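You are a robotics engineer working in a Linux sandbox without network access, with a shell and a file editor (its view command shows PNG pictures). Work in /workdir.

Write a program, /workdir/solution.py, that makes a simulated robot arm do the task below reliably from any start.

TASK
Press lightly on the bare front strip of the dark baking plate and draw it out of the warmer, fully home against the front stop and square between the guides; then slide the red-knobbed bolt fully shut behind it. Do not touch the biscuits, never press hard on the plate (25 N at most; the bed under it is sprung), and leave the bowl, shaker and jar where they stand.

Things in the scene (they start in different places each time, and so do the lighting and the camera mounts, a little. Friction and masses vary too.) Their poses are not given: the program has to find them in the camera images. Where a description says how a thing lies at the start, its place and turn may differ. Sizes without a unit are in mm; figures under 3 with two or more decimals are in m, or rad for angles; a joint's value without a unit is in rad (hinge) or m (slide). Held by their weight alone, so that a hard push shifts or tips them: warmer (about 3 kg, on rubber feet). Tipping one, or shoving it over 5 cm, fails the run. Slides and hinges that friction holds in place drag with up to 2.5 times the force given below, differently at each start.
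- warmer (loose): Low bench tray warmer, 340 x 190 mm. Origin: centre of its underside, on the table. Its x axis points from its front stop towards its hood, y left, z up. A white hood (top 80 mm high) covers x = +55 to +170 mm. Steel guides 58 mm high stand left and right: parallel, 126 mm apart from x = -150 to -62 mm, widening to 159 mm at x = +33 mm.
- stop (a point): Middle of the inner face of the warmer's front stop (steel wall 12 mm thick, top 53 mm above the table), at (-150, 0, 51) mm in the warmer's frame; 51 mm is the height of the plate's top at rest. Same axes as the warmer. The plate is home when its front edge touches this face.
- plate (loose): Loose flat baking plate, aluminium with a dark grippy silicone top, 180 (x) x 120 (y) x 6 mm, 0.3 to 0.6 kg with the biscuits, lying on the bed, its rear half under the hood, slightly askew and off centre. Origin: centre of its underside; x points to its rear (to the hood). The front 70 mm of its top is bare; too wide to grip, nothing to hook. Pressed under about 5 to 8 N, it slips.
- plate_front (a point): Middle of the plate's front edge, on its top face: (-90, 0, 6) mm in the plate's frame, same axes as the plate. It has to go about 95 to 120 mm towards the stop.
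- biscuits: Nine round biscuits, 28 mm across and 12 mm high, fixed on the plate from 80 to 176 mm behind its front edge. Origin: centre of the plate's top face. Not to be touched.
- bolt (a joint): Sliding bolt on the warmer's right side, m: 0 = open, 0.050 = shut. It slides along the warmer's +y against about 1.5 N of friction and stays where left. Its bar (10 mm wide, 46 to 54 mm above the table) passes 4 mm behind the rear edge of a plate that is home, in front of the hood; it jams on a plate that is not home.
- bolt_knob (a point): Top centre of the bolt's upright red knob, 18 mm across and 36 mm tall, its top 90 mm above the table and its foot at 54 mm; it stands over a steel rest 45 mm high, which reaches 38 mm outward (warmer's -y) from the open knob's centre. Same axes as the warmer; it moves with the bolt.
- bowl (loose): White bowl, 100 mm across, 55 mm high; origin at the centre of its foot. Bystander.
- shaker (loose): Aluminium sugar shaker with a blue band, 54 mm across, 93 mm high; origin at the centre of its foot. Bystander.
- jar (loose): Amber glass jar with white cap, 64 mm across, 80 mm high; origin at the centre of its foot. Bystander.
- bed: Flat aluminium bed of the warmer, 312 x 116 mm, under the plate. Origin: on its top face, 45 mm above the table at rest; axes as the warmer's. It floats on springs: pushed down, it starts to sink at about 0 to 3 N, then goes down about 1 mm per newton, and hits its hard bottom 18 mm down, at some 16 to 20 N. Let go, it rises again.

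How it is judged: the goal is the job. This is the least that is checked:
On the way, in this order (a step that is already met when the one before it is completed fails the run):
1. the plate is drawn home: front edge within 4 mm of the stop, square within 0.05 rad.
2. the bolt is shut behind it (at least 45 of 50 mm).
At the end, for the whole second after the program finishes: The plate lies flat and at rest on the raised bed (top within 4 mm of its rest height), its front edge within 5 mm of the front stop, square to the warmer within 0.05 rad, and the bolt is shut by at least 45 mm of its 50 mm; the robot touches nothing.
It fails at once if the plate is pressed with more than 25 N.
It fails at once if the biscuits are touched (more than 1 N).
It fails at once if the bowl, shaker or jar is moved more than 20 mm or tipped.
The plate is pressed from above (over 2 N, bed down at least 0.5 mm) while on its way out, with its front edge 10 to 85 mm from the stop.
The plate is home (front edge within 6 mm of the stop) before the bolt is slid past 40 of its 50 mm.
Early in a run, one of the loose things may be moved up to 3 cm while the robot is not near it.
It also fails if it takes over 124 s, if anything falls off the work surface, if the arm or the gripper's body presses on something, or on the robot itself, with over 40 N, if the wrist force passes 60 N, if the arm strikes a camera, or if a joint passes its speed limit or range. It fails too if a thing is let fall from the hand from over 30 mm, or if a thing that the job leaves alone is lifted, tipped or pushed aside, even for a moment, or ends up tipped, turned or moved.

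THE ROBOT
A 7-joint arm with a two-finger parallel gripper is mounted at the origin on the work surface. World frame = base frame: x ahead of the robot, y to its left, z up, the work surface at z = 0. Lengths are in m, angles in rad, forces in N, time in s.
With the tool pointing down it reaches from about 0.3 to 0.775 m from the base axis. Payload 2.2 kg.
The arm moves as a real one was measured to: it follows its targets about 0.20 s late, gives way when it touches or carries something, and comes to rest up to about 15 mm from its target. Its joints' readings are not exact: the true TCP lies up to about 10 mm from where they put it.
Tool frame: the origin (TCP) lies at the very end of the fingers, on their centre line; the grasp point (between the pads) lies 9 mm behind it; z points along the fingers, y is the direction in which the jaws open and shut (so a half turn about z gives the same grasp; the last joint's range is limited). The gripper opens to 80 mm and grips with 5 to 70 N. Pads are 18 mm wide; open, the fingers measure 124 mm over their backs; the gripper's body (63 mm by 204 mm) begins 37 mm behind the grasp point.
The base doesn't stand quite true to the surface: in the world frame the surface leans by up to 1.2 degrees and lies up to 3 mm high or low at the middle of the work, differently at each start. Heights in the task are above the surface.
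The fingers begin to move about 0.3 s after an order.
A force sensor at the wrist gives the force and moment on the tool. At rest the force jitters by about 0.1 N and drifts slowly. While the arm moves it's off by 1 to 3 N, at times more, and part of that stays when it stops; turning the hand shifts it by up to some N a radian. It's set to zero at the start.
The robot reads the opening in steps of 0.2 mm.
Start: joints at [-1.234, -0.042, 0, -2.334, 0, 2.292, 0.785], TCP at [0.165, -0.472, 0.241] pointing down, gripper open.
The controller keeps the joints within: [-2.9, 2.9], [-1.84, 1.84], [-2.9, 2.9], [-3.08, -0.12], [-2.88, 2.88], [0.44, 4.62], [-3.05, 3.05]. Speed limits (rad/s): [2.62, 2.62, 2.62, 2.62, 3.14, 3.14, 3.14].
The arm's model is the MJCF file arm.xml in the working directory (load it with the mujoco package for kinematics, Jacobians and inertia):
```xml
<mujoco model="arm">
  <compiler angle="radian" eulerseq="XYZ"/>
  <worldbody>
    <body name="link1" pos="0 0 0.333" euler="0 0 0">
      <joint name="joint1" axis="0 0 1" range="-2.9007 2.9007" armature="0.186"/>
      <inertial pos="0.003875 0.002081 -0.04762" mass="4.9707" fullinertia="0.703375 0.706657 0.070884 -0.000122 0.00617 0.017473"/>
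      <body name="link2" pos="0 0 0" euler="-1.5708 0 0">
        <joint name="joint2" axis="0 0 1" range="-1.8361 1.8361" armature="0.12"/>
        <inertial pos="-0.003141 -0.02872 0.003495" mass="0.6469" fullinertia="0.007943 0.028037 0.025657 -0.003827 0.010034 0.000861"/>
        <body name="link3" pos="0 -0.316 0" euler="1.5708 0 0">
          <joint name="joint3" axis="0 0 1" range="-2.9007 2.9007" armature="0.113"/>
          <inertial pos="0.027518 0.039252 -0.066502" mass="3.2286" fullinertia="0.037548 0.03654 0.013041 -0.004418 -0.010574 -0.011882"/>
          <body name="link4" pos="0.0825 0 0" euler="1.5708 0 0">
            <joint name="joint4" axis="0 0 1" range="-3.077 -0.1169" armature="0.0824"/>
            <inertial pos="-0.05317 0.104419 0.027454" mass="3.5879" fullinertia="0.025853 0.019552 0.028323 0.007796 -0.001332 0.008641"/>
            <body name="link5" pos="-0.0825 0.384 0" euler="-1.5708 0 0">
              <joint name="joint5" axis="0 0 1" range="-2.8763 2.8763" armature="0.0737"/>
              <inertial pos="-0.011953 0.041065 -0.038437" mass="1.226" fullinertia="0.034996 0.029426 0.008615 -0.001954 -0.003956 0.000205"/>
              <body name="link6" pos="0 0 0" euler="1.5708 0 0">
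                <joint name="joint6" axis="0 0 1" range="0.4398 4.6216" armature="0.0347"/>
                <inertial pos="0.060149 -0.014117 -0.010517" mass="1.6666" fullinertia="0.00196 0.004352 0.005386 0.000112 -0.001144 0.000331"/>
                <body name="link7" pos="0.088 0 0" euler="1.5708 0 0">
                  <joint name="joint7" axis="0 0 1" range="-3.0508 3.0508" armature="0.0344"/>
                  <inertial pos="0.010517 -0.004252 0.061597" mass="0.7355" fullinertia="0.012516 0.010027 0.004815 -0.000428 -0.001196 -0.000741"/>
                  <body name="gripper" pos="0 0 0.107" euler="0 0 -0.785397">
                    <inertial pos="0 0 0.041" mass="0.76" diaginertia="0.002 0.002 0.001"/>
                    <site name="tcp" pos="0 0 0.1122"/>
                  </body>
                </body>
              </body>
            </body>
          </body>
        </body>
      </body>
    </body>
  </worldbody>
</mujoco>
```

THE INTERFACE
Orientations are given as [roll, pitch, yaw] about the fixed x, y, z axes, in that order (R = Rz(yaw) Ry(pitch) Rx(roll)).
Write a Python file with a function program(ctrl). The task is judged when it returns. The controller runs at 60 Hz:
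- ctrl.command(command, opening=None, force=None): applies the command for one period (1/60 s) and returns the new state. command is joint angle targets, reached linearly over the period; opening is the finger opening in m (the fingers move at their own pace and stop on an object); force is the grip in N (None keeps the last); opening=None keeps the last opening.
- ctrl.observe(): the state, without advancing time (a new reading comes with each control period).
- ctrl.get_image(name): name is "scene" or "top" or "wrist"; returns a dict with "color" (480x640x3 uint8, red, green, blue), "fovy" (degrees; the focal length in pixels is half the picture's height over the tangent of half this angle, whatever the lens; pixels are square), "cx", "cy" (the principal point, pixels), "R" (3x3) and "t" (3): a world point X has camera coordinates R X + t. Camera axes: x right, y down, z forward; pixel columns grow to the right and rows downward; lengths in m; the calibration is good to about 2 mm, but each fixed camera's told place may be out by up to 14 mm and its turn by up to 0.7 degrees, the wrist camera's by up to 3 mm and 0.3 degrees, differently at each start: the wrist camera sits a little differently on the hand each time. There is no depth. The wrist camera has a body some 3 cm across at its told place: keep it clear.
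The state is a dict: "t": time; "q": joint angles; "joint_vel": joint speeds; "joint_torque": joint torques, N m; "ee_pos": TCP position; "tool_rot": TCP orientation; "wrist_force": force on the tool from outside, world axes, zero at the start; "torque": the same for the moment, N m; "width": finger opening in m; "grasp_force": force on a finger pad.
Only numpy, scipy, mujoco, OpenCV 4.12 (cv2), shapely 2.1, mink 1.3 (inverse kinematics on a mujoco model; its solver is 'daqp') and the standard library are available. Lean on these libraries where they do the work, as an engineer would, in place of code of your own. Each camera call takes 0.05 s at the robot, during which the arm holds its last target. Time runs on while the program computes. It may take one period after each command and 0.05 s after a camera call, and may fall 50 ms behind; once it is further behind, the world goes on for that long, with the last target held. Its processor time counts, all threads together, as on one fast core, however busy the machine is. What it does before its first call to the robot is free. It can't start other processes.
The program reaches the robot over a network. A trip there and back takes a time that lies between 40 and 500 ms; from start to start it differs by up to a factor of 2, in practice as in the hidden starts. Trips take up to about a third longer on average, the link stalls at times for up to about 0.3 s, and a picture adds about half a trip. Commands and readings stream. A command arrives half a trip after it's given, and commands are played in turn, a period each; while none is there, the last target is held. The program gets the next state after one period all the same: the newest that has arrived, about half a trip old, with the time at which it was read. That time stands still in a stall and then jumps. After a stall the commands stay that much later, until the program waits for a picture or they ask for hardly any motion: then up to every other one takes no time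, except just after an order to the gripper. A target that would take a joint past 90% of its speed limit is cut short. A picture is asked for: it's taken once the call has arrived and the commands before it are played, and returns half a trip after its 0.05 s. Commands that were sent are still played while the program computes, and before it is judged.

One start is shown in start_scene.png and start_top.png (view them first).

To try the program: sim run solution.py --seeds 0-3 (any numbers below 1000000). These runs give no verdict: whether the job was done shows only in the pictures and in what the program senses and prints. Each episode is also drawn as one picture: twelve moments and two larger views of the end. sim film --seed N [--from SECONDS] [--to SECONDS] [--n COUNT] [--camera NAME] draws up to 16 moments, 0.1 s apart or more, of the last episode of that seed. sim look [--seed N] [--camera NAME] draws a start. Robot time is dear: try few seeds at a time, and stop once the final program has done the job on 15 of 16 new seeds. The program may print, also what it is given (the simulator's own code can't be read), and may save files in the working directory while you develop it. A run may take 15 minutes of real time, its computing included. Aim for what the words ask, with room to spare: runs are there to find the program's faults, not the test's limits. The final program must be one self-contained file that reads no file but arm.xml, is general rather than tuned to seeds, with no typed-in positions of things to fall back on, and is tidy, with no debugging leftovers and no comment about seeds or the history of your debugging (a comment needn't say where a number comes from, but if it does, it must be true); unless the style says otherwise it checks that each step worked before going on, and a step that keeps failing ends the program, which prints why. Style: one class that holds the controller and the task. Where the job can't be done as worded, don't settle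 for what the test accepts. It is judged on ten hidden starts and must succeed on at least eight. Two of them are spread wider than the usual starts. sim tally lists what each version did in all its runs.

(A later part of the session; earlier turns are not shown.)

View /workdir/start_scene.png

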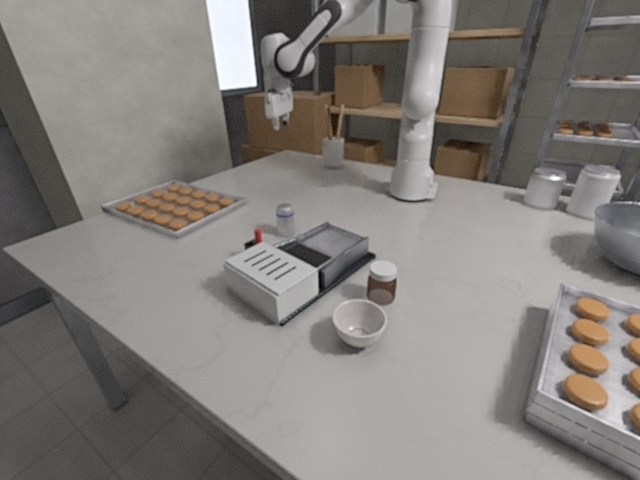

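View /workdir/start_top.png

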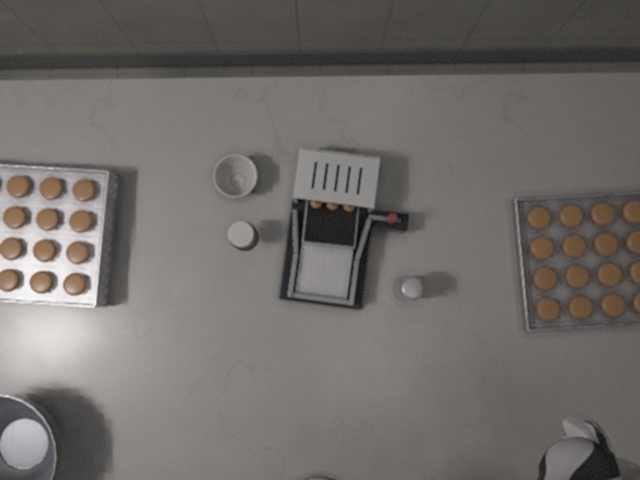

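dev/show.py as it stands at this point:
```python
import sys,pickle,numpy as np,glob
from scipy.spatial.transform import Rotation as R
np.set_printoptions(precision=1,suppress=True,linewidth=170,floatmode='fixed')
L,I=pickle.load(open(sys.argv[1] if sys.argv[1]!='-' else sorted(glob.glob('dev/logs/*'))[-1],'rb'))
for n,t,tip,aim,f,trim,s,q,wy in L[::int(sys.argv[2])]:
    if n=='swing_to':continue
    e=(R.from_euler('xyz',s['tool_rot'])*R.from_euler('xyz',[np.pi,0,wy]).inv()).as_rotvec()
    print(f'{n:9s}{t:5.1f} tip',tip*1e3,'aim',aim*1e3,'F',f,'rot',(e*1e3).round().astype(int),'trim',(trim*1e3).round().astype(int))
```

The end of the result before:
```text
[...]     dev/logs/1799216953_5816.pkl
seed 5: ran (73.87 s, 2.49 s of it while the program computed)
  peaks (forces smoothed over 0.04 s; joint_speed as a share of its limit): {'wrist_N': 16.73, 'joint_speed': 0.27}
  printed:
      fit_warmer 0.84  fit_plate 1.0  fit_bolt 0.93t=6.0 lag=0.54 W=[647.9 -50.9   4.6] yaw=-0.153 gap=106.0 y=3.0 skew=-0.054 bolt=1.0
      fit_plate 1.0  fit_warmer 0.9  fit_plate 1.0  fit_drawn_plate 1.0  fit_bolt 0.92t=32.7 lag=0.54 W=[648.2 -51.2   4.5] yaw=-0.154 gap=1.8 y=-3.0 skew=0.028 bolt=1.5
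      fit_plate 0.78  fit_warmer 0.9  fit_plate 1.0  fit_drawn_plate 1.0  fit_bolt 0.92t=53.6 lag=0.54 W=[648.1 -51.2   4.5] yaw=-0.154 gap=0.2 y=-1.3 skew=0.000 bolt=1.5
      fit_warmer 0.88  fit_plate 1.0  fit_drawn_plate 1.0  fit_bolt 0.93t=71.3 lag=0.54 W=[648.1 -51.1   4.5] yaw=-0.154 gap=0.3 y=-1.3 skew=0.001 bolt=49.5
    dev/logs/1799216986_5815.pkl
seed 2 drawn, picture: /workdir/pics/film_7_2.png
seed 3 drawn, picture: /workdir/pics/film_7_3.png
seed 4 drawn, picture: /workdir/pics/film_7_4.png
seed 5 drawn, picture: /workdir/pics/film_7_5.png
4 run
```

```bash
cd /workdir; python dev/show.py dev/logs/1799217001_5814.pkl 24 | sed -n '14,125p'; echo;  python dev/show.py dev/logs/1799216986_5815.pkl 24 | sed -n '22,62p'
```

View /workdir/pics/film_7_2.png

```text
settle    12.1 tip [ 1.9 15.6 71.8] aim [ 3.2 15.1 76.0] F [ 0.0  0.0 -0.0] rot [5 3 3] trim [ 1  0  2 -2 -2 -1]
settle    12.5 tip [ 2.5 15.7 72.3] aim [ 3.2 15.1 76.0] F [ 0.1 -0.0 -0.0] rot [5 2 2] trim [ 1 -1  3 -3 -2 -2]
settle    12.9 tip [ 3.1 15.7 72.7] aim [ 3.2 15.1 76.0] F [0.0 0.0 0.0] rot [5 1 1] trim [ 1 -1  4 -5 -3 -3]
settle    13.3 tip [ 3.6 15.7 73.1] aim [ 3.2 15.1 76.0] F [-0.0 -0.1 -0.0] rot [4 0 0] trim [ 1 -1  4 -6 -3 -3]
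settle    13.7 tip [ 3.7 15.6 73.5] aim [ 3.2 15.1 76.0] F [ 0.0 -0.1  0.0] rot [3 0 0] trim [ 1 -1  5 -7 -3 -3]
move_to   14.0 tip [ 4.0 15.5 74.0] aim [ 3.2 15.1 73.7] F [0.1 0.2 0.0] rot [ 2 -1  0] trim [ 1 -1  5 -7 -3 -3]
move_to   14.4 tip [ 4.3 15.4 74.7] aim [ 3.2 15.1 59.9] F [ 0.1  0.2 -0.0] rot [ 1 -2  0] trim [ 1 -1  5 -7 -3 -3]
move_to   14.9 tip [ 3.6 15.4 72.9] aim [ 3.2 15.1 51.1] F [-0.1  0.2  0.2] rot [ 1  0 -1] trim [ 1 -1  5 -7 -3 -3]
move_to   15.3 tip [ 1.5 15.3 57.8] aim [ 3.2 15.1 50.1] F [-0.3  0.4  0.1] rot [ 2  3 -1] trim [ 1 -1  5 -7 -3 -3]
move_to   15.7 tip [ 1.4 15.3 53.2] aim [ 3.2 15.1 45.1] F [-0.1  0.4  0.5] rot [ 2  3 -1] trim [ 1 -1  5 -7 -3 -3]
move_to   16.1 tip [ 0.7 15.2 49.1] aim [ 3.2 15.1 41.9] F [-0.3  0.6  3.7] rot [ 2  4 -1] trim [ 1 -1  5 -7 -3 -3]
press     16.4 tip [ 0.6 15.3 45.2] aim [ 3.2 15.1 41.9] F [-0.0  0.9  6.7] rot [ 2  5 -1] trim [ 1 -1  5 -7 -3 -3]
press     16.8 tip [ 0.5 15.3 43.1] aim [ 3.2 15.1 41.9] F [-0.4  0.8  8.7] rot [ 3  5 -1] trim [ 1 -1  5 -7 -3 -3]
press     17.3 tip [ 0.5 15.3 43.1] aim [ 3.2 15.1 41.0] F [-0.6  0.7  8.7] rot [ 3  5 -1] trim [ 1 -1  5 -7 -4 -3]
press     17.6 tip [ 0.5 15.3 43.0] aim [ 3.2 15.1 40.2] F [-0.4  0.8  8.8] rot [ 3  5 -1] trim [ 1 -1  5 -8 -5 -2]
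press     18.1 tip [ 0.5 15.3 41.9] aim [ 3.2 15.1 39.4] F [-0.6  0.7  9.8] rot [ 2  4 -1] trim [ 1 -1  5 -8 -6 -2]
press     18.4 tip [ 0.4 15.4 41.1] aim [ 3.2 15.1 38.9] F [-0.5  0.9 10.6] rot [ 2  4 -1] trim [ 1 -1  5 -9 -7 -2]
press     18.9 tip [ 0.4 15.4 40.2] aim [ 3.2 15.1 38.5] F [-0.8  1.0 11.4] rot [ 2  4 -1] trim [ 1 -1  5 -9 -8 -2]
press     19.3 tip [ 0.4 15.4 39.6] aim [ 3.2 15.1 38.2] F [-1.0  0.9 11.8] rot [ 1  3 -1] trim [  1  -1   5 -10  -8  -2]
move_to   19.7 tip [ 0.4 15.4 39.2] aim [ 3.0 15.1 38.1] F [-1.1  0.9 12.2] rot [ 1  3 -1] trim [  1  -1   5 -10  -9  -2]
move_to   20.0 tip [ 0.4 15.4 38.9] aim [ 1.1 15.3 38.1] F [-1.2  1.0 12.4] rot [1 3 0] trim [  1  -1   5 -10  -9  -2]
drag      20.5 tip [ 0.3 15.4 38.5] aim [-0.2 15.2 38.1] F [ 0.6  0.8 12.6] rot [ 1  1 -1] trim [  1  -1   5 -10  -9  -2]
drag      20.9 tip [-0.0 15.5 37.9] aim [-7.4 13.3 38.0] F [ 5.8  0.6 12.9] rot [ 0 -1 -7] trim [  1  -1   5 -10  -9  -2]
drag      21.3 tip [-0.5 15.3 37.7] aim [-14.6  11.4  38.0] F [ 7.6  1.4 12.8] rot [ -2  -7 -13] trim [  1  -1   5 -10  -8  -1]
drag      21.7 tip [-6.2 13.4 37.4] aim [-21.8   9.4  38.0] F [ 7.8  1.6 12.9] rot [ -4  -7 -18] trim [ 1 -1  5 -9 -6  0]
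drag      22.1 tip [-13.7  10.9  37.4] aim [-29.0   7.5  38.0] F [ 8.3  1.4 13.0] rot [ -4  -6 -19] trim [ 1 -1  5 -8 -5  2]
drag      22.5 tip [-21.2   8.5  37.4] aim [-36.2   7.4  38.0] F [ 8.1  1.4 13.0] rot [ -3  -4 -17] trim [ 1 -1  5 -8 -4  3]
drag      22.8 tip [-27.1   7.2  37.5] aim [-43.4   7.4  38.0] F [ 8.0  0.6 13.0] rot [ -3  -3 -16] trim [ 1 -1  5 -7 -3  5]
drag      23.3 tip [-35.2   6.8  37.5] aim [-50.6   7.4  38.0] F [ 8.2  0.2 13.0] rot [ -3  -2 -14] trim [ 1 -1  5 -6 -2  6]
drag      23.6 tip [-41.0   6.4  37.6] aim [-57.8   7.4  38.0] F [ 8.4  0.8 13.0] rot [ -3  -2 -14] trim [ 1 -1  5 -6 -2  7]
drag      24.1 tip [-49.1   6.5  37.7] aim [-65.0   7.4  38.0] F [ 8.5  0.8 12.8] rot [-3 -2 -8] trim [ 1 -1  5 -5 -1  7]
drag      24.5 tip [-56.0   6.6  37.8] aim [-72.2   7.4  38.0] F [ 8.5  0.4 12.9] rot [-2 -1 -2] trim [ 1 -1  5 -4 -1  8]
drag      24.9 tip [-63.4   6.7  37.8] aim [-79.4   7.4  37.9] F [ 8.2  0.3 12.9] rot [-2  0  0] trim [ 1 -1  5 -4 -1  8]
drag      25.3 tip [-70.9   6.7  37.8] aim [-86.6   7.4  37.9] F [ 8.3  0.3 12.6] rot [-2  1  2] trim [ 1 -1  5 -3 -1  8]
drag      25.7 tip [-77.2   6.7  37.9] aim [-93.8   7.4  37.9] F [ 8.1  0.2 13.1] rot [-2  1  3] trim [ 1 -1  5 -3 -1  7]
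drag      26.1 tip [-83.9   6.6  37.8] aim [-101.0    7.4   37.9] F [ 8.3  0.2 13.1] rot [-2  1  3] trim [ 1 -1  5 -3 -1  6]
drag      26.4 tip [-89.4   6.6  37.8] aim [-108.2    7.4   37.9] F [ 8.1  0.1 12.7] rot [-2  1  4] trim [ 1 -1  5 -2 -2  6]
drag      26.9 tip [-98.5   6.5  37.9] aim [-113.7    7.4   37.8] F [ 8.1 -0.1 13.2] rot [-2  1  5] trim [ 1 -1  5 -2 -2  5]
drag      27.3 tip [-105.5    6.5   37.9] aim [-116.5    7.4   37.8] F [ 8.3  0.3 12.7] rot [-2  1  6] trim [ 1 -1  5 -1 -2  3]
drag      27.7 tip [-110.9    6.4   38.2] aim [-119.3    7.4   37.8] F [ 8.5  0.0 12.7] rot [-2  0  7] trim [ 1  0  5 -1 -2  2]
drag      28.0 tip [-111.0    6.5   38.2] aim [-122.1    7.4   37.7] F [ 9.9  0.4 12.4] rot [-2 -4  6] trim [ 1  0  5 -1 -2  1]
drag      28.5 tip [-111.9    6.5   38.2] aim [-124.9    7.4   37.5] F [10.9  0.4 12.2] rot [-3 -8  5] trim [ 1  0  5  0  0 -1]
drag      28.8 tip [-113.7    6.5   38.2] aim [-127.7    7.4   37.3] F [11.4  0.2 12.1] rot [-2 -9  3] trim [ 1  0  5  0  2 -2]
drag      29.2 tip [-116.1    6.4   38.2] aim [-130.5    7.4   37.2] F [11.2 -0.0 12.5] rot [-2 -8  2] trim [ 1  0  5  1  3 -2]
drag      29.7 tip [-119.0    6.4   38.2] aim [-133.3    7.4   37.1] F [11.2 -0.0 12.6] rot [-2 -7  1] trim [ 1  0  5  1  5 -2]
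drag      30.0 tip [-120.7    6.4   38.2] aim [-136.1    7.4   37.0] F [11.0 -0.2 12.6] rot [-1 -6  1] trim [ 1  0  5  2  6 -3]
drag      30.4 tip [-123.6    6.4   38.2] aim [-138.9    7.4   36.9] F [11.5  0.1 12.6] rot [-1 -5  0] trim [ 1  0  5  2  8 -3]
move_to   30.9 tip [-126.7    6.4   38.2] aim [-137.2    7.2   36.9] F [11.3 -0.1 12.8] rot [-1 -4  0] trim [ 1  0  5  2  8 -3]
move_to   31.2 tip [-128.8    6.4   38.3] aim [-125.2    6.4   36.9] F [11.7 -0.2 12.7] rot [-1 -3  0] trim [ 1  0  5  2  8 -3]
move_to   31.6 tip [-129.6    6.4   38.3] aim [-124.4    6.4   38.0] F [11.7  0.0 12.6] rot [-1 -3  0] trim [ 1  0  5  2  8 -3]
move_to   32.1 tip [-129.1    6.3   38.5] aim [-124.4    6.4   46.8] F [ 0.4 -0.2 14.2] rot [ 2 13  0] trim [ 1  0  5  2  8 -3]
move_to   32.5 tip [-129.0    6.3   38.5] aim [-124.4    6.4   53.7] F [-0.2 -0.2 13.8] rot [ 3 16  0] trim [ 1  0  5  2  8 -3]
move_to   32.8 tip [-128.6    6.2   44.4] aim [-124.4    6.4   68.9] F [-2.8 -0.3  7.0] rot [ 3 19 -1] trim [ 1  0  5  2  8 -3]
move_to   33.3 tip [-126.0    6.3   53.6] aim [-124.4    6.4  123.6] F [-0.2 -0.0  0.1] rot [ 2 13 -1] trim [ 1  0  5  2  8 -3]
move_to   33.6 tip [-124.5    6.4   65.6] aim [-119.6    6.2  128.5] F [-0.6  0.1 -0.7] rot [ 2 14 -1] trim [ 1  0  5  2  8 -3]
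move_to   34.1 tip [-119.7    6.3  127.0] aim [-83.7   4.5 154.2] F [0.2 0.1 1.1] rot [-2  6 -1] trim [ 1  0  5  2  8 -3]
move_to   34.5 tip [-118.1    6.3  131.6] aim [-27.9   2.0 194.2] F [-0.5  0.1 -0.4] rot [-1 10 -1] trim [ 1  0  5  2  8 -3]
move_to   34.8 tip [-88.1   5.1 157.2] aim [  9.4   0.3 221.0] F [-0.3 -0.0  0.0] rot [-3  6 -5] trim [ 1  0  5  2  8 -3]
survey    35.2 tip [-31.3   1.9 200.9] aim [ 15.0   0.0 225.0] F [ 0.2  0.1 -0.2] rot [-4  3 -6] trim [ 1  0  5  2  8 -3]
survey    35.7 tip [  7.6   0.1 225.5] aim [ 15.0   0.0 225.0] F [0.0 0.3 0.4] rot [-3  5 -6] trim [ 1  0  5  2  8 -3]
survey    36.1 tip [ 14.7   0.2 226.2] aim [ 15.0   0.0 225.0] F [-0.1  0.2  0.1] rot [-2  9 -6] trim [ 1  0  5  2  8 -3]
move_to   37.6 tip [ 14.1   0.6 226.4] aim [  9.7   0.4 221.3] F [-0.3  0.2  0.1] rot [-2  9 -6] trim [ 1  0  5  2  8 -3]
move_to   38.2 tip [ 14.1   0.6 226.4] aim [-26.3  -0.0 191.6] F [-0.3  0.3  0.1] rot [-2  9 -6] trim [ 1  0  5  2  8 -3]
move_to   38.6 tip [  7.4   0.4 216.2] aim [-78.5  -0.7 148.5] F [0.3 0.4 0.1] rot [-1 16 -5] trim [ 1  0  5  2  8 -3]
move_to   38.9 tip [-26.7  -0.9 181.4] aim [-105.7   -1.0  126.1] F [ 0.1 -0.4 -0.1] rot [ 1 20 -4] trim [ 1  0  5  2  8 -3]
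close_in  39.2 tip [-69.4  -1.0 147.0] aim [-107.0   -1.1  125.0] F [-0.3  0.4 -0.2] rot [ 2 22  0] trim [ 1  0  5  2  8 -3]
close_in  39.8 tip [-105.0   -2.0  123.7] aim [-107.0   -1.1  125.0] F [-0.4 -0.0 -0.1] rot [ 1 20  2] trim [ 1  0  5  2  8 -3]
move_to   41.1 tip [-105.8   -2.0  124.9] aim [-106.6   -9.3   98.0] F [-0.1  0.2  0.0] rot [  1  18 -28] trim [ 1  0  5  2  8 -3]
settle    41.4 tip [-106.2   -2.1  124.2] aim [-106.2  -16.0   76.0] F [-0.1  0.1  0.1] rot [  0  16 -52] trim [ 1  0  5  2  8 -3]
settle    41.8 tip [-109.3  -13.6   86.4] aim [-106.2  -16.0   76.0] F [-0.5  0.2 -0.6] rot [  2  14 -14] trim [ 1  0  5  2  8 -3]
settle    42.2 tip [-107.3  -16.5   76.5] aim [-106.2  -16.0   76.0] F [-0.2  0.3  0.2] rot [ 2 14 -6] trim [ 1  0  5  2  6 -2]
settle    42.7 tip [-106.7  -16.5   76.8] aim [-106.2  -16.0   76.0] F [-0.2  0.1  0.4] rot [ 2 14 -6] trim [1 0 5 1 3 0]
move_to   43.0 tip [-106.7  -16.5   76.9] aim [-106.2  -16.0   72.9] F [-0.1 -0.0 -0.0] rot [ 2 13 -5] trim [1 0 5 1 2 0]
move_to   43.4 tip [-106.0  -16.5   77.1] aim [-106.2  -16.0   58.7] F [ 0.0  0.0 -0.2] rot [ 1 10 -3] trim [1 0 5 1 2 0]
move_to   43.8 tip [-105.8  -16.5   74.9] aim [-106.2  -16.0   51.0] F [0.3 0.3 0.3] rot [ 1  8 -3] trim [1 0 5 1 2 0]
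move_to   44.2 tip [-107.5  -16.4   60.8] aim [-106.2  -16.0   49.8] F [ 0.3  0.0 -0.4] rot [ 1  9 -3] trim [1 0 5 1 2 0]
move_to   44.6 tip [-107.2  -16.4   53.7] aim [-106.2  -16.0   44.6] F [-0.1  0.1 -0.2] rot [ 2  9 -3] trim [1 0 5 1 2 0]
move_to   45.0 tip [-107.8  -16.4   50.2] aim [-106.2  -16.0   41.9] F [-0.2  0.1  2.2] rot [ 2 10 -3] trim [1 0 5 1 2 0]
press     45.5 tip [-107.9  -16.3   44.4] aim [-106.2  -16.0   41.9] F [-0.2  1.4  6.9] rot [ 2 11 -3] trim [1 0 5 1 2 0]
press     45.8 tip [-107.9  -16.3   43.2] aim [-106.2  -16.0   41.8] F [-0.1  1.2  8.3] rot [ 2 11 -3] trim [1 0 5 1 2 0]
press     46.2 tip [-107.9  -16.3   43.2] aim [-106.2  -16.0   40.9] F [-0.2  1.3  8.3] rot [ 2 11 -3] trim [ 1  0  5  0 -1  1]
press     46.6 tip [-107.9  -16.3   42.7] aim [-106.2  -16.0   40.0] F [-0.3  1.2  8.6] rot [ 2 11 -3] trim [ 1  0  5  0 -3  1]
press     47.0 tip [-108.0  -16.2   41.7] aim [-106.2  -16.0   39.2] F [-0.5  1.2  9.6] rot [ 2 10 -2] trim [ 1  0  5 -1 -6  2]
press     47.5 tip [-108.0  -16.2   40.4] aim [-106.2  -16.0   38.6] F [-0.8  1.1 10.7] rot [ 2  8 -2] trim [ 1  0  5 -1 -8  2]
press     47.9 tip [-108.0  -16.2   39.8] aim [-106.2  -16.0   38.2] F [-0.5  1.2 11.4] rot [ 1  4 -1] trim [  1   0   5  -2 -10   3]
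press     48.2 tip [-108.0  -16.1   39.4] aim [-106.2  -16.0   37.9] F [-0.3  1.3 11.6] rot [ 1  3 -1] trim [  1   0   5  -2 -11   3]
move_to   48.6 tip [-108.1  -16.1   39.0] aim [-106.2  -16.0   37.7] F [-0.3  1.3 12.0] rot [ 0  1 -1] trim [  1   0   5  -2 -11   3]
move_to   49.1 tip [-108.1  -16.1   38.6] aim [-107.0  -16.1   37.7] F [-0.4  1.4 12.4] rot [0 0 0] trim [  1   0   5  -2 -11   3]
move_to   49.4 tip [-108.1  -16.1   38.5] aim [-108.0  -16.1   37.7] F [ 0.2  1.4 12.4] rot [0 0 0] trim [  1   0   5  -2 -11   3]
drag      49.8 tip [-108.4  -16.1   38.2] aim [-111.8  -15.7   37.6] F [ 5.2  1.5 12.5] rot [ 0 -1 40] trim [  1   0   5  -2 -11   3]
drag      50.3 tip [-108.5  -16.1   38.0] aim [-114.6  -15.4   37.5] F [ 7.5  1.4 12.6] rot [ 0 -4 52] trim [  1   0   5  -2 -10   3]
drag      50.6 tip [-109.0  -16.0   37.8] aim [-117.4  -15.1   37.5] F [ 8.9  0.5 12.6] rot [-1 -9 16] trim [ 1  0  5 -2 -9  2]
drag      51.1 tip [-109.8  -15.8   37.8] aim [-120.2  -14.8   37.4] F [ 9.9  0.1 12.3] rot [ -1 -12   7] trim [ 1  0  5 -1 -6  0]
drag      51.4 tip [-110.9  -15.6   37.8] aim [-123.0  -14.5   37.2] F [10.4 -0.1 12.2] rot [ -1 -13   3] trim [ 1  0  5 -1 -3 -2]
drag      51.9 tip [-113.1  -14.9   37.8] aim [-125.8  -14.2   37.0] F [10.5 -0.3 12.2] rot [ -1 -11   0] trim [ 1  0  5 -1  0 -2]
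drag      52.2 tip [-113.8  -14.7   37.8] aim [-128.6  -13.9   36.9] F [11.8 -0.5 12.0] rot [ -1 -12  -1] trim [ 1  0  5  0  2 -2]
drag      52.6 tip [-115.9  -14.6   37.8] aim [-131.4  -13.6   36.7] F [11.7 -0.8 12.4] rot [ -1 -11  -1] trim [ 1  0  5  0  6 -2]
drag      52.9 tip [-118.0  -14.4   37.8] aim [-134.2  -13.3   36.6] F [11.7 -1.2 12.3] rot [-1 -9 -1] trim [ 1  0  5  0  7 -1]
drag      53.4 tip [-120.9  -14.1   37.9] aim [-137.0  -13.0   36.5] F [11.9 -1.1 12.5] rot [ 0 -7 -2] trim [ 1  0  5  0  9 -1]
move_to   53.9 tip [-123.7  -13.9   37.9] aim [-139.1  -12.9   36.4] F [12.2 -0.8 12.6] rot [ 0 -5 -2] trim [ 1  0  5  0 10 -1]
move_to   54.2 tip [-126.0  -13.6   37.9] aim [-128.1  -13.6   36.4] F [12.1 -1.2 12.8] rot [ 1 -4 -2] trim [ 1  0  5  0 10 -1]
move_to   54.6 tip [-127.5  -13.5   37.9] aim [-123.1  -13.9   36.4] F [12.1 -0.8 13.1] rot [ 1 -4 -2] trim [ 1  0  5  0 10 -1]
move_to   55.0 tip [-127.0  -13.6   38.1] aim [-123.1  -13.9   42.1] F [ 2.5 -1.2 14.0] rot [ 4  9 -2] trim [ 1  0  5  0 10 -1]
move_to   55.5 tip [-126.9  -13.6   37.5] aim [-123.1  -13.9   51.9] F [ 0.4 -1.0 13.7] rot [ 6 17 -2] trim [ 1  0  5  0 10 -1]
move_to   55.8 tip [-126.6  -13.7   42.2] aim [-123.1  -13.9   54.8] F [-1.8 -1.0  8.3] rot [ 6 20 -2] trim [ 1  0  5  0 10 -1]
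move_to   56.3 tip [-124.4  -13.8   52.7] aim [-123.1  -13.9  107.7] F [-0.1  0.4  0.1] rot [ 5 15 -2] trim [ 1  0  5  0 10 -1]
move_to   56.6 tip [-123.3  -13.8   56.6] aim [-122.6  -13.9  125.4] F [-0.1  0.4 -0.8] rot [ 4 12 -2] trim [ 1  0  5  0 10 -1]
move_to   57.1 tip [-118.7  -13.8  110.6] aim [-101.3  -11.7  140.8] F [ 0.5  0.2 -0.3] rot [ 2 12 -2] trim [ 1  0  5  0 10 -1]
move_to   57.4 tip [-118.7  -13.9  128.9] aim [-49.3  -6.5 178.5] F [ 0.3 -0.0 -0.3] rot [ 1  9 -2] trim [ 1  0  5  0 10 -1]
move_to   57.8 tip [-100.8  -11.9  145.2] aim [ -0.7  -1.6 213.6] F [-0.6 -0.1 -0.4] rot [1 9 0] trim [ 1  0  5  0 10 -1]
move_to   58.3 tip [-41.3  -5.6 192.8] aim [ 14.9  -0.0 225.0] F [-0.1  0.1 -0.7] rot [0 4 3] trim [ 1  0  5  0 10 -1]
survey    58.6 tip [ -0.6  -1.6 220.8] aim [ 15.0  -0.0 225.0] F [0.4 0.3 0.2] rot [0 5 3] trim [ 1  0  5  0 10 -1]

move_to   14.6 tip [-6.4 11.0 49.1] aim [-3.5 11.0 41.9] F [0.1 0.6 3.5] rot [ 1  6 -1] trim [ 0 -1  6 -7 -2 -3]
press     15.0 tip [-6.5 11.1 43.7] aim [-3.5 11.0 41.9] F [-0.3  1.0  8.4] rot [ 1  6 -1] trim [ 0 -1  6 -7 -2 -3]
press     15.4 tip [-6.5 11.1 43.5] aim [-3.5 11.0 41.4] F [-0.6  0.9  8.7] rot [ 1  6 -1] trim [ 0 -1  6 -7 -2 -3]
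press     15.8 tip [-6.5 11.1 43.4] aim [-3.5 11.0 40.4] F [-0.4  0.9  8.8] rot [ 1  6 -1] trim [ 0 -1  6 -8 -4 -3]
press     16.2 tip [-6.5 11.2 42.1] aim [-3.5 11.0 39.4] F [-0.6  0.8  9.8] rot [ 1  5 -1] trim [ 0 -1  6 -8 -6 -2]
press     16.6 tip [-6.6 11.2 40.9] aim [-3.5 11.0 38.7] F [-0.5  0.9 10.8] rot [ 1  5 -1] trim [ 0 -1  6 -9 -7 -2]
press     17.0 tip [-6.6 11.2 40.1] aim [-3.5 11.0 38.2] F [-0.9  0.8 11.8] rot [ 1  4 -1] trim [ 0 -1  6 -9 -9 -2]
move_to   17.4 tip [-6.6 11.2 39.5] aim [-4.0 11.1 38.2] F [-0.8  0.9 12.2] rot [ 1  2 -1] trim [ 0 -1  6 -9 -9 -2]
move_to   17.8 tip [-6.7 11.3 39.2] aim [-6.0 11.2 38.2] F [-0.1  0.8 12.1] rot [ 1  1 -1] trim [ 0 -1  6 -9 -9 -2]
drag      18.2 tip [-6.9 11.3 38.6] aim [-8.1 11.1 38.1] F [ 4.7  0.5 12.5] rot [ 1 -1 -2] trim [ 0 -1  6 -9 -9 -2]
drag      18.6 tip [-7.3 11.3 38.2] aim [-15.3  10.4  38.0] F [ 6.8  0.5 12.9] rot [ 0 -2 -9] trim [ 0 -1  6 -9 -9 -1]
drag      19.0 tip [-12.8  10.6  37.8] aim [-22.5   9.6  38.1] F [ 6.6  0.4 13.2] rot [ -1  -1 -13] trim [ 0 -1  6 -9 -8 -1]
drag      19.4 tip [-20.1   9.8  37.8] aim [-29.7   8.9  38.1] F [ 6.8  0.2 13.3] rot [ -2   0 -17] trim [ 0 -1  6 -9 -8  1]
drag      19.8 tip [-27.6   9.0  37.9] aim [-36.9   8.3  38.2] F [ 6.9  0.3 13.2] rot [ -2   0 -15] trim [ 0 -1  6 -8 -8  4]
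drag      20.2 tip [-35.0   8.3  37.9] aim [-44.1   8.3  38.2] F [ 6.6  0.1 13.0] rot [ -2   0 -12] trim [ 0 -1  6 -7 -8  5]
drag      20.6 tip [-42.1   7.7  38.0] aim [-51.3   8.3  38.2] F [ 6.8 -0.0 13.1] rot [ -2   0 -11] trim [ 0 -1  6 -7 -8  6]
drag      21.0 tip [-48.6   7.2  38.0] aim [-58.5   8.3  38.2] F [ 6.7 -0.3 13.3] rot [ -2   0 -10] trim [ 0 -1  6 -6 -8  7]
drag      21.4 tip [-55.9   7.0  38.0] aim [-65.7   8.3  38.3] F [ 7.1  0.2 13.4] rot [-2  0 -9] trim [ 0 -1  6 -6 -8  7]
drag      21.8 tip [-63.3   7.1  38.2] aim [-72.9   8.3  38.3] F [ 6.9 -0.1 13.0] rot [-2  0 -3] trim [ 0 -1  6 -5 -9  7]
drag      22.2 tip [-70.6   7.2  38.2] aim [-80.1   8.3  38.3] F [ 6.9  0.1 12.8] rot [-2  0  0] trim [ 0 -1  6 -4 -9  7]
drag      22.6 tip [-78.0   7.2  38.2] aim [-87.3   8.3  38.3] F [ 6.5 -0.3 12.9] rot [-2  1  1] trim [ 0 -1  6 -4 -9  7]
drag      23.0 tip [-84.8   7.2  38.2] aim [-94.5   8.3  38.2] F [ 6.6  0.1 12.7] rot [-2  1  3] trim [ 0 -1  6 -3 -9  6]
drag      23.4 tip [-92.5   7.2  38.2] aim [-101.7    8.3   38.2] F [ 6.6 -0.2 13.0] rot [-2  1  4] trim [ 0 -1  6 -3 -9  5]
drag      23.8 tip [-99.6   7.2  38.2] aim [-108.9    8.3   38.1] F [ 6.5 -0.3 12.6] rot [-2  0  5] trim [ 0  0  6 -2 -9  4]
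drag      24.2 tip [-106.9    7.2   38.2] aim [-114.1    8.3   38.1] F [ 6.5 -0.3 13.0] rot [-2  0  7] trim [ 0  0  6 -2 -9  2]
drag      24.6 tip [-111.9    7.3   38.4] aim [-116.9    8.3   38.0] F [ 8.1 -0.1 11.8] rot [-1 -4  7] trim [ 0  0  6 -1 -9  0]
drag      25.0 tip [-112.1    7.3   38.4] aim [-119.7    8.3   37.7] F [ 9.2 -0.0 11.7] rot [-1 -9  4] trim [ 0  0  6 -1 -7 -2]
drag      25.4 tip [-113.5    7.3   38.4] aim [-122.5    8.3   37.4] F [10.0 -0.0 11.9] rot [ -1 -11   1] trim [ 0  0  6  0 -4 -3]
drag      25.8 tip [-115.4    7.3   38.4] aim [-125.3    8.3   37.2] F [10.3 -0.2 12.4] rot [-1 -9  0] trim [ 0  0  6  0 -1 -3]
drag      26.2 tip [-117.5    7.3   38.4] aim [-128.1    8.3   37.1] F [10.4 -0.2 12.8] rot [ 0 -7 -1] trim [ 0  0  6  0  2 -3]
drag      26.6 tip [-120.3    7.3   38.4] aim [-130.9    8.3   37.0] F [10.7 -0.1 12.9] rot [ 0 -5 -1] trim [ 0  0  6  0  4 -2]
drag      27.0 tip [-123.0    7.3   38.4] aim [-133.7    8.3   37.0] F [10.6 -0.1 12.9] rot [ 0 -3  0] trim [ 1  0  6  0  5 -2]
move_to   27.4 tip [-125.7    7.3   38.4] aim [-134.6    8.2   37.0] F [10.5 -0.3 12.9] rot [ 0 -2  0] trim [ 1  0  6  0  5 -2]
move_to   27.8 tip [-128.4    7.3   38.4] aim [-126.2    7.4   37.0] F [10.4 -0.4 12.8] rot [0 0 0] trim [ 1  0  6  0  5 -2]
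move_to   28.2 tip [-128.1    7.4   38.5] aim [-124.6    7.3   37.4] F [ 7.4 -0.7 12.3] rot [ 0 -1  0] trim [ 1  0  6  0  5 -2]
move_to   28.6 tip [-127.9    7.3   38.6] aim [-124.6    7.3   44.6] F [ 1.1 -0.6 13.6] rot [ 0 10  0] trim [ 1  0  6  0  5 -2]
move_to   29.0 tip [-127.7    7.3   39.4] aim [-124.6    7.3   53.1] F [ 0.5 -0.6 10.8] rot [ 0 11  0] trim [ 1  0  6  0  5 -2]
move_to   29.4 tip [-127.2    7.1   50.0] aim [-124.6    7.3   59.4] F [-2.1 -1.0  3.4] rot [ 0 14 -1] trim [ 1  0  6  0  5 -2]
move_to   29.8 tip [-125.2    7.3   54.3] aim [-124.6    7.3  118.1] F [-0.5 -0.2  0.0] rot [ 0  8 -1] trim [ 1  0  6  0  5 -2]
move_to   30.2 tip [-122.1    7.4   91.9] aim [-122.6    7.2  126.4] F [-0.0  0.3 -0.4] rot [-2 10 -1] trim [ 1  0  6  0  5 -2]
move_to   30.6 tip [-120.5    7.4  130.1] aim [-94.0   5.7 146.9] F [0.1 0.1 0.7] rot [-3  3 -1] trim [ 1  0  6  0  5 -2]
```

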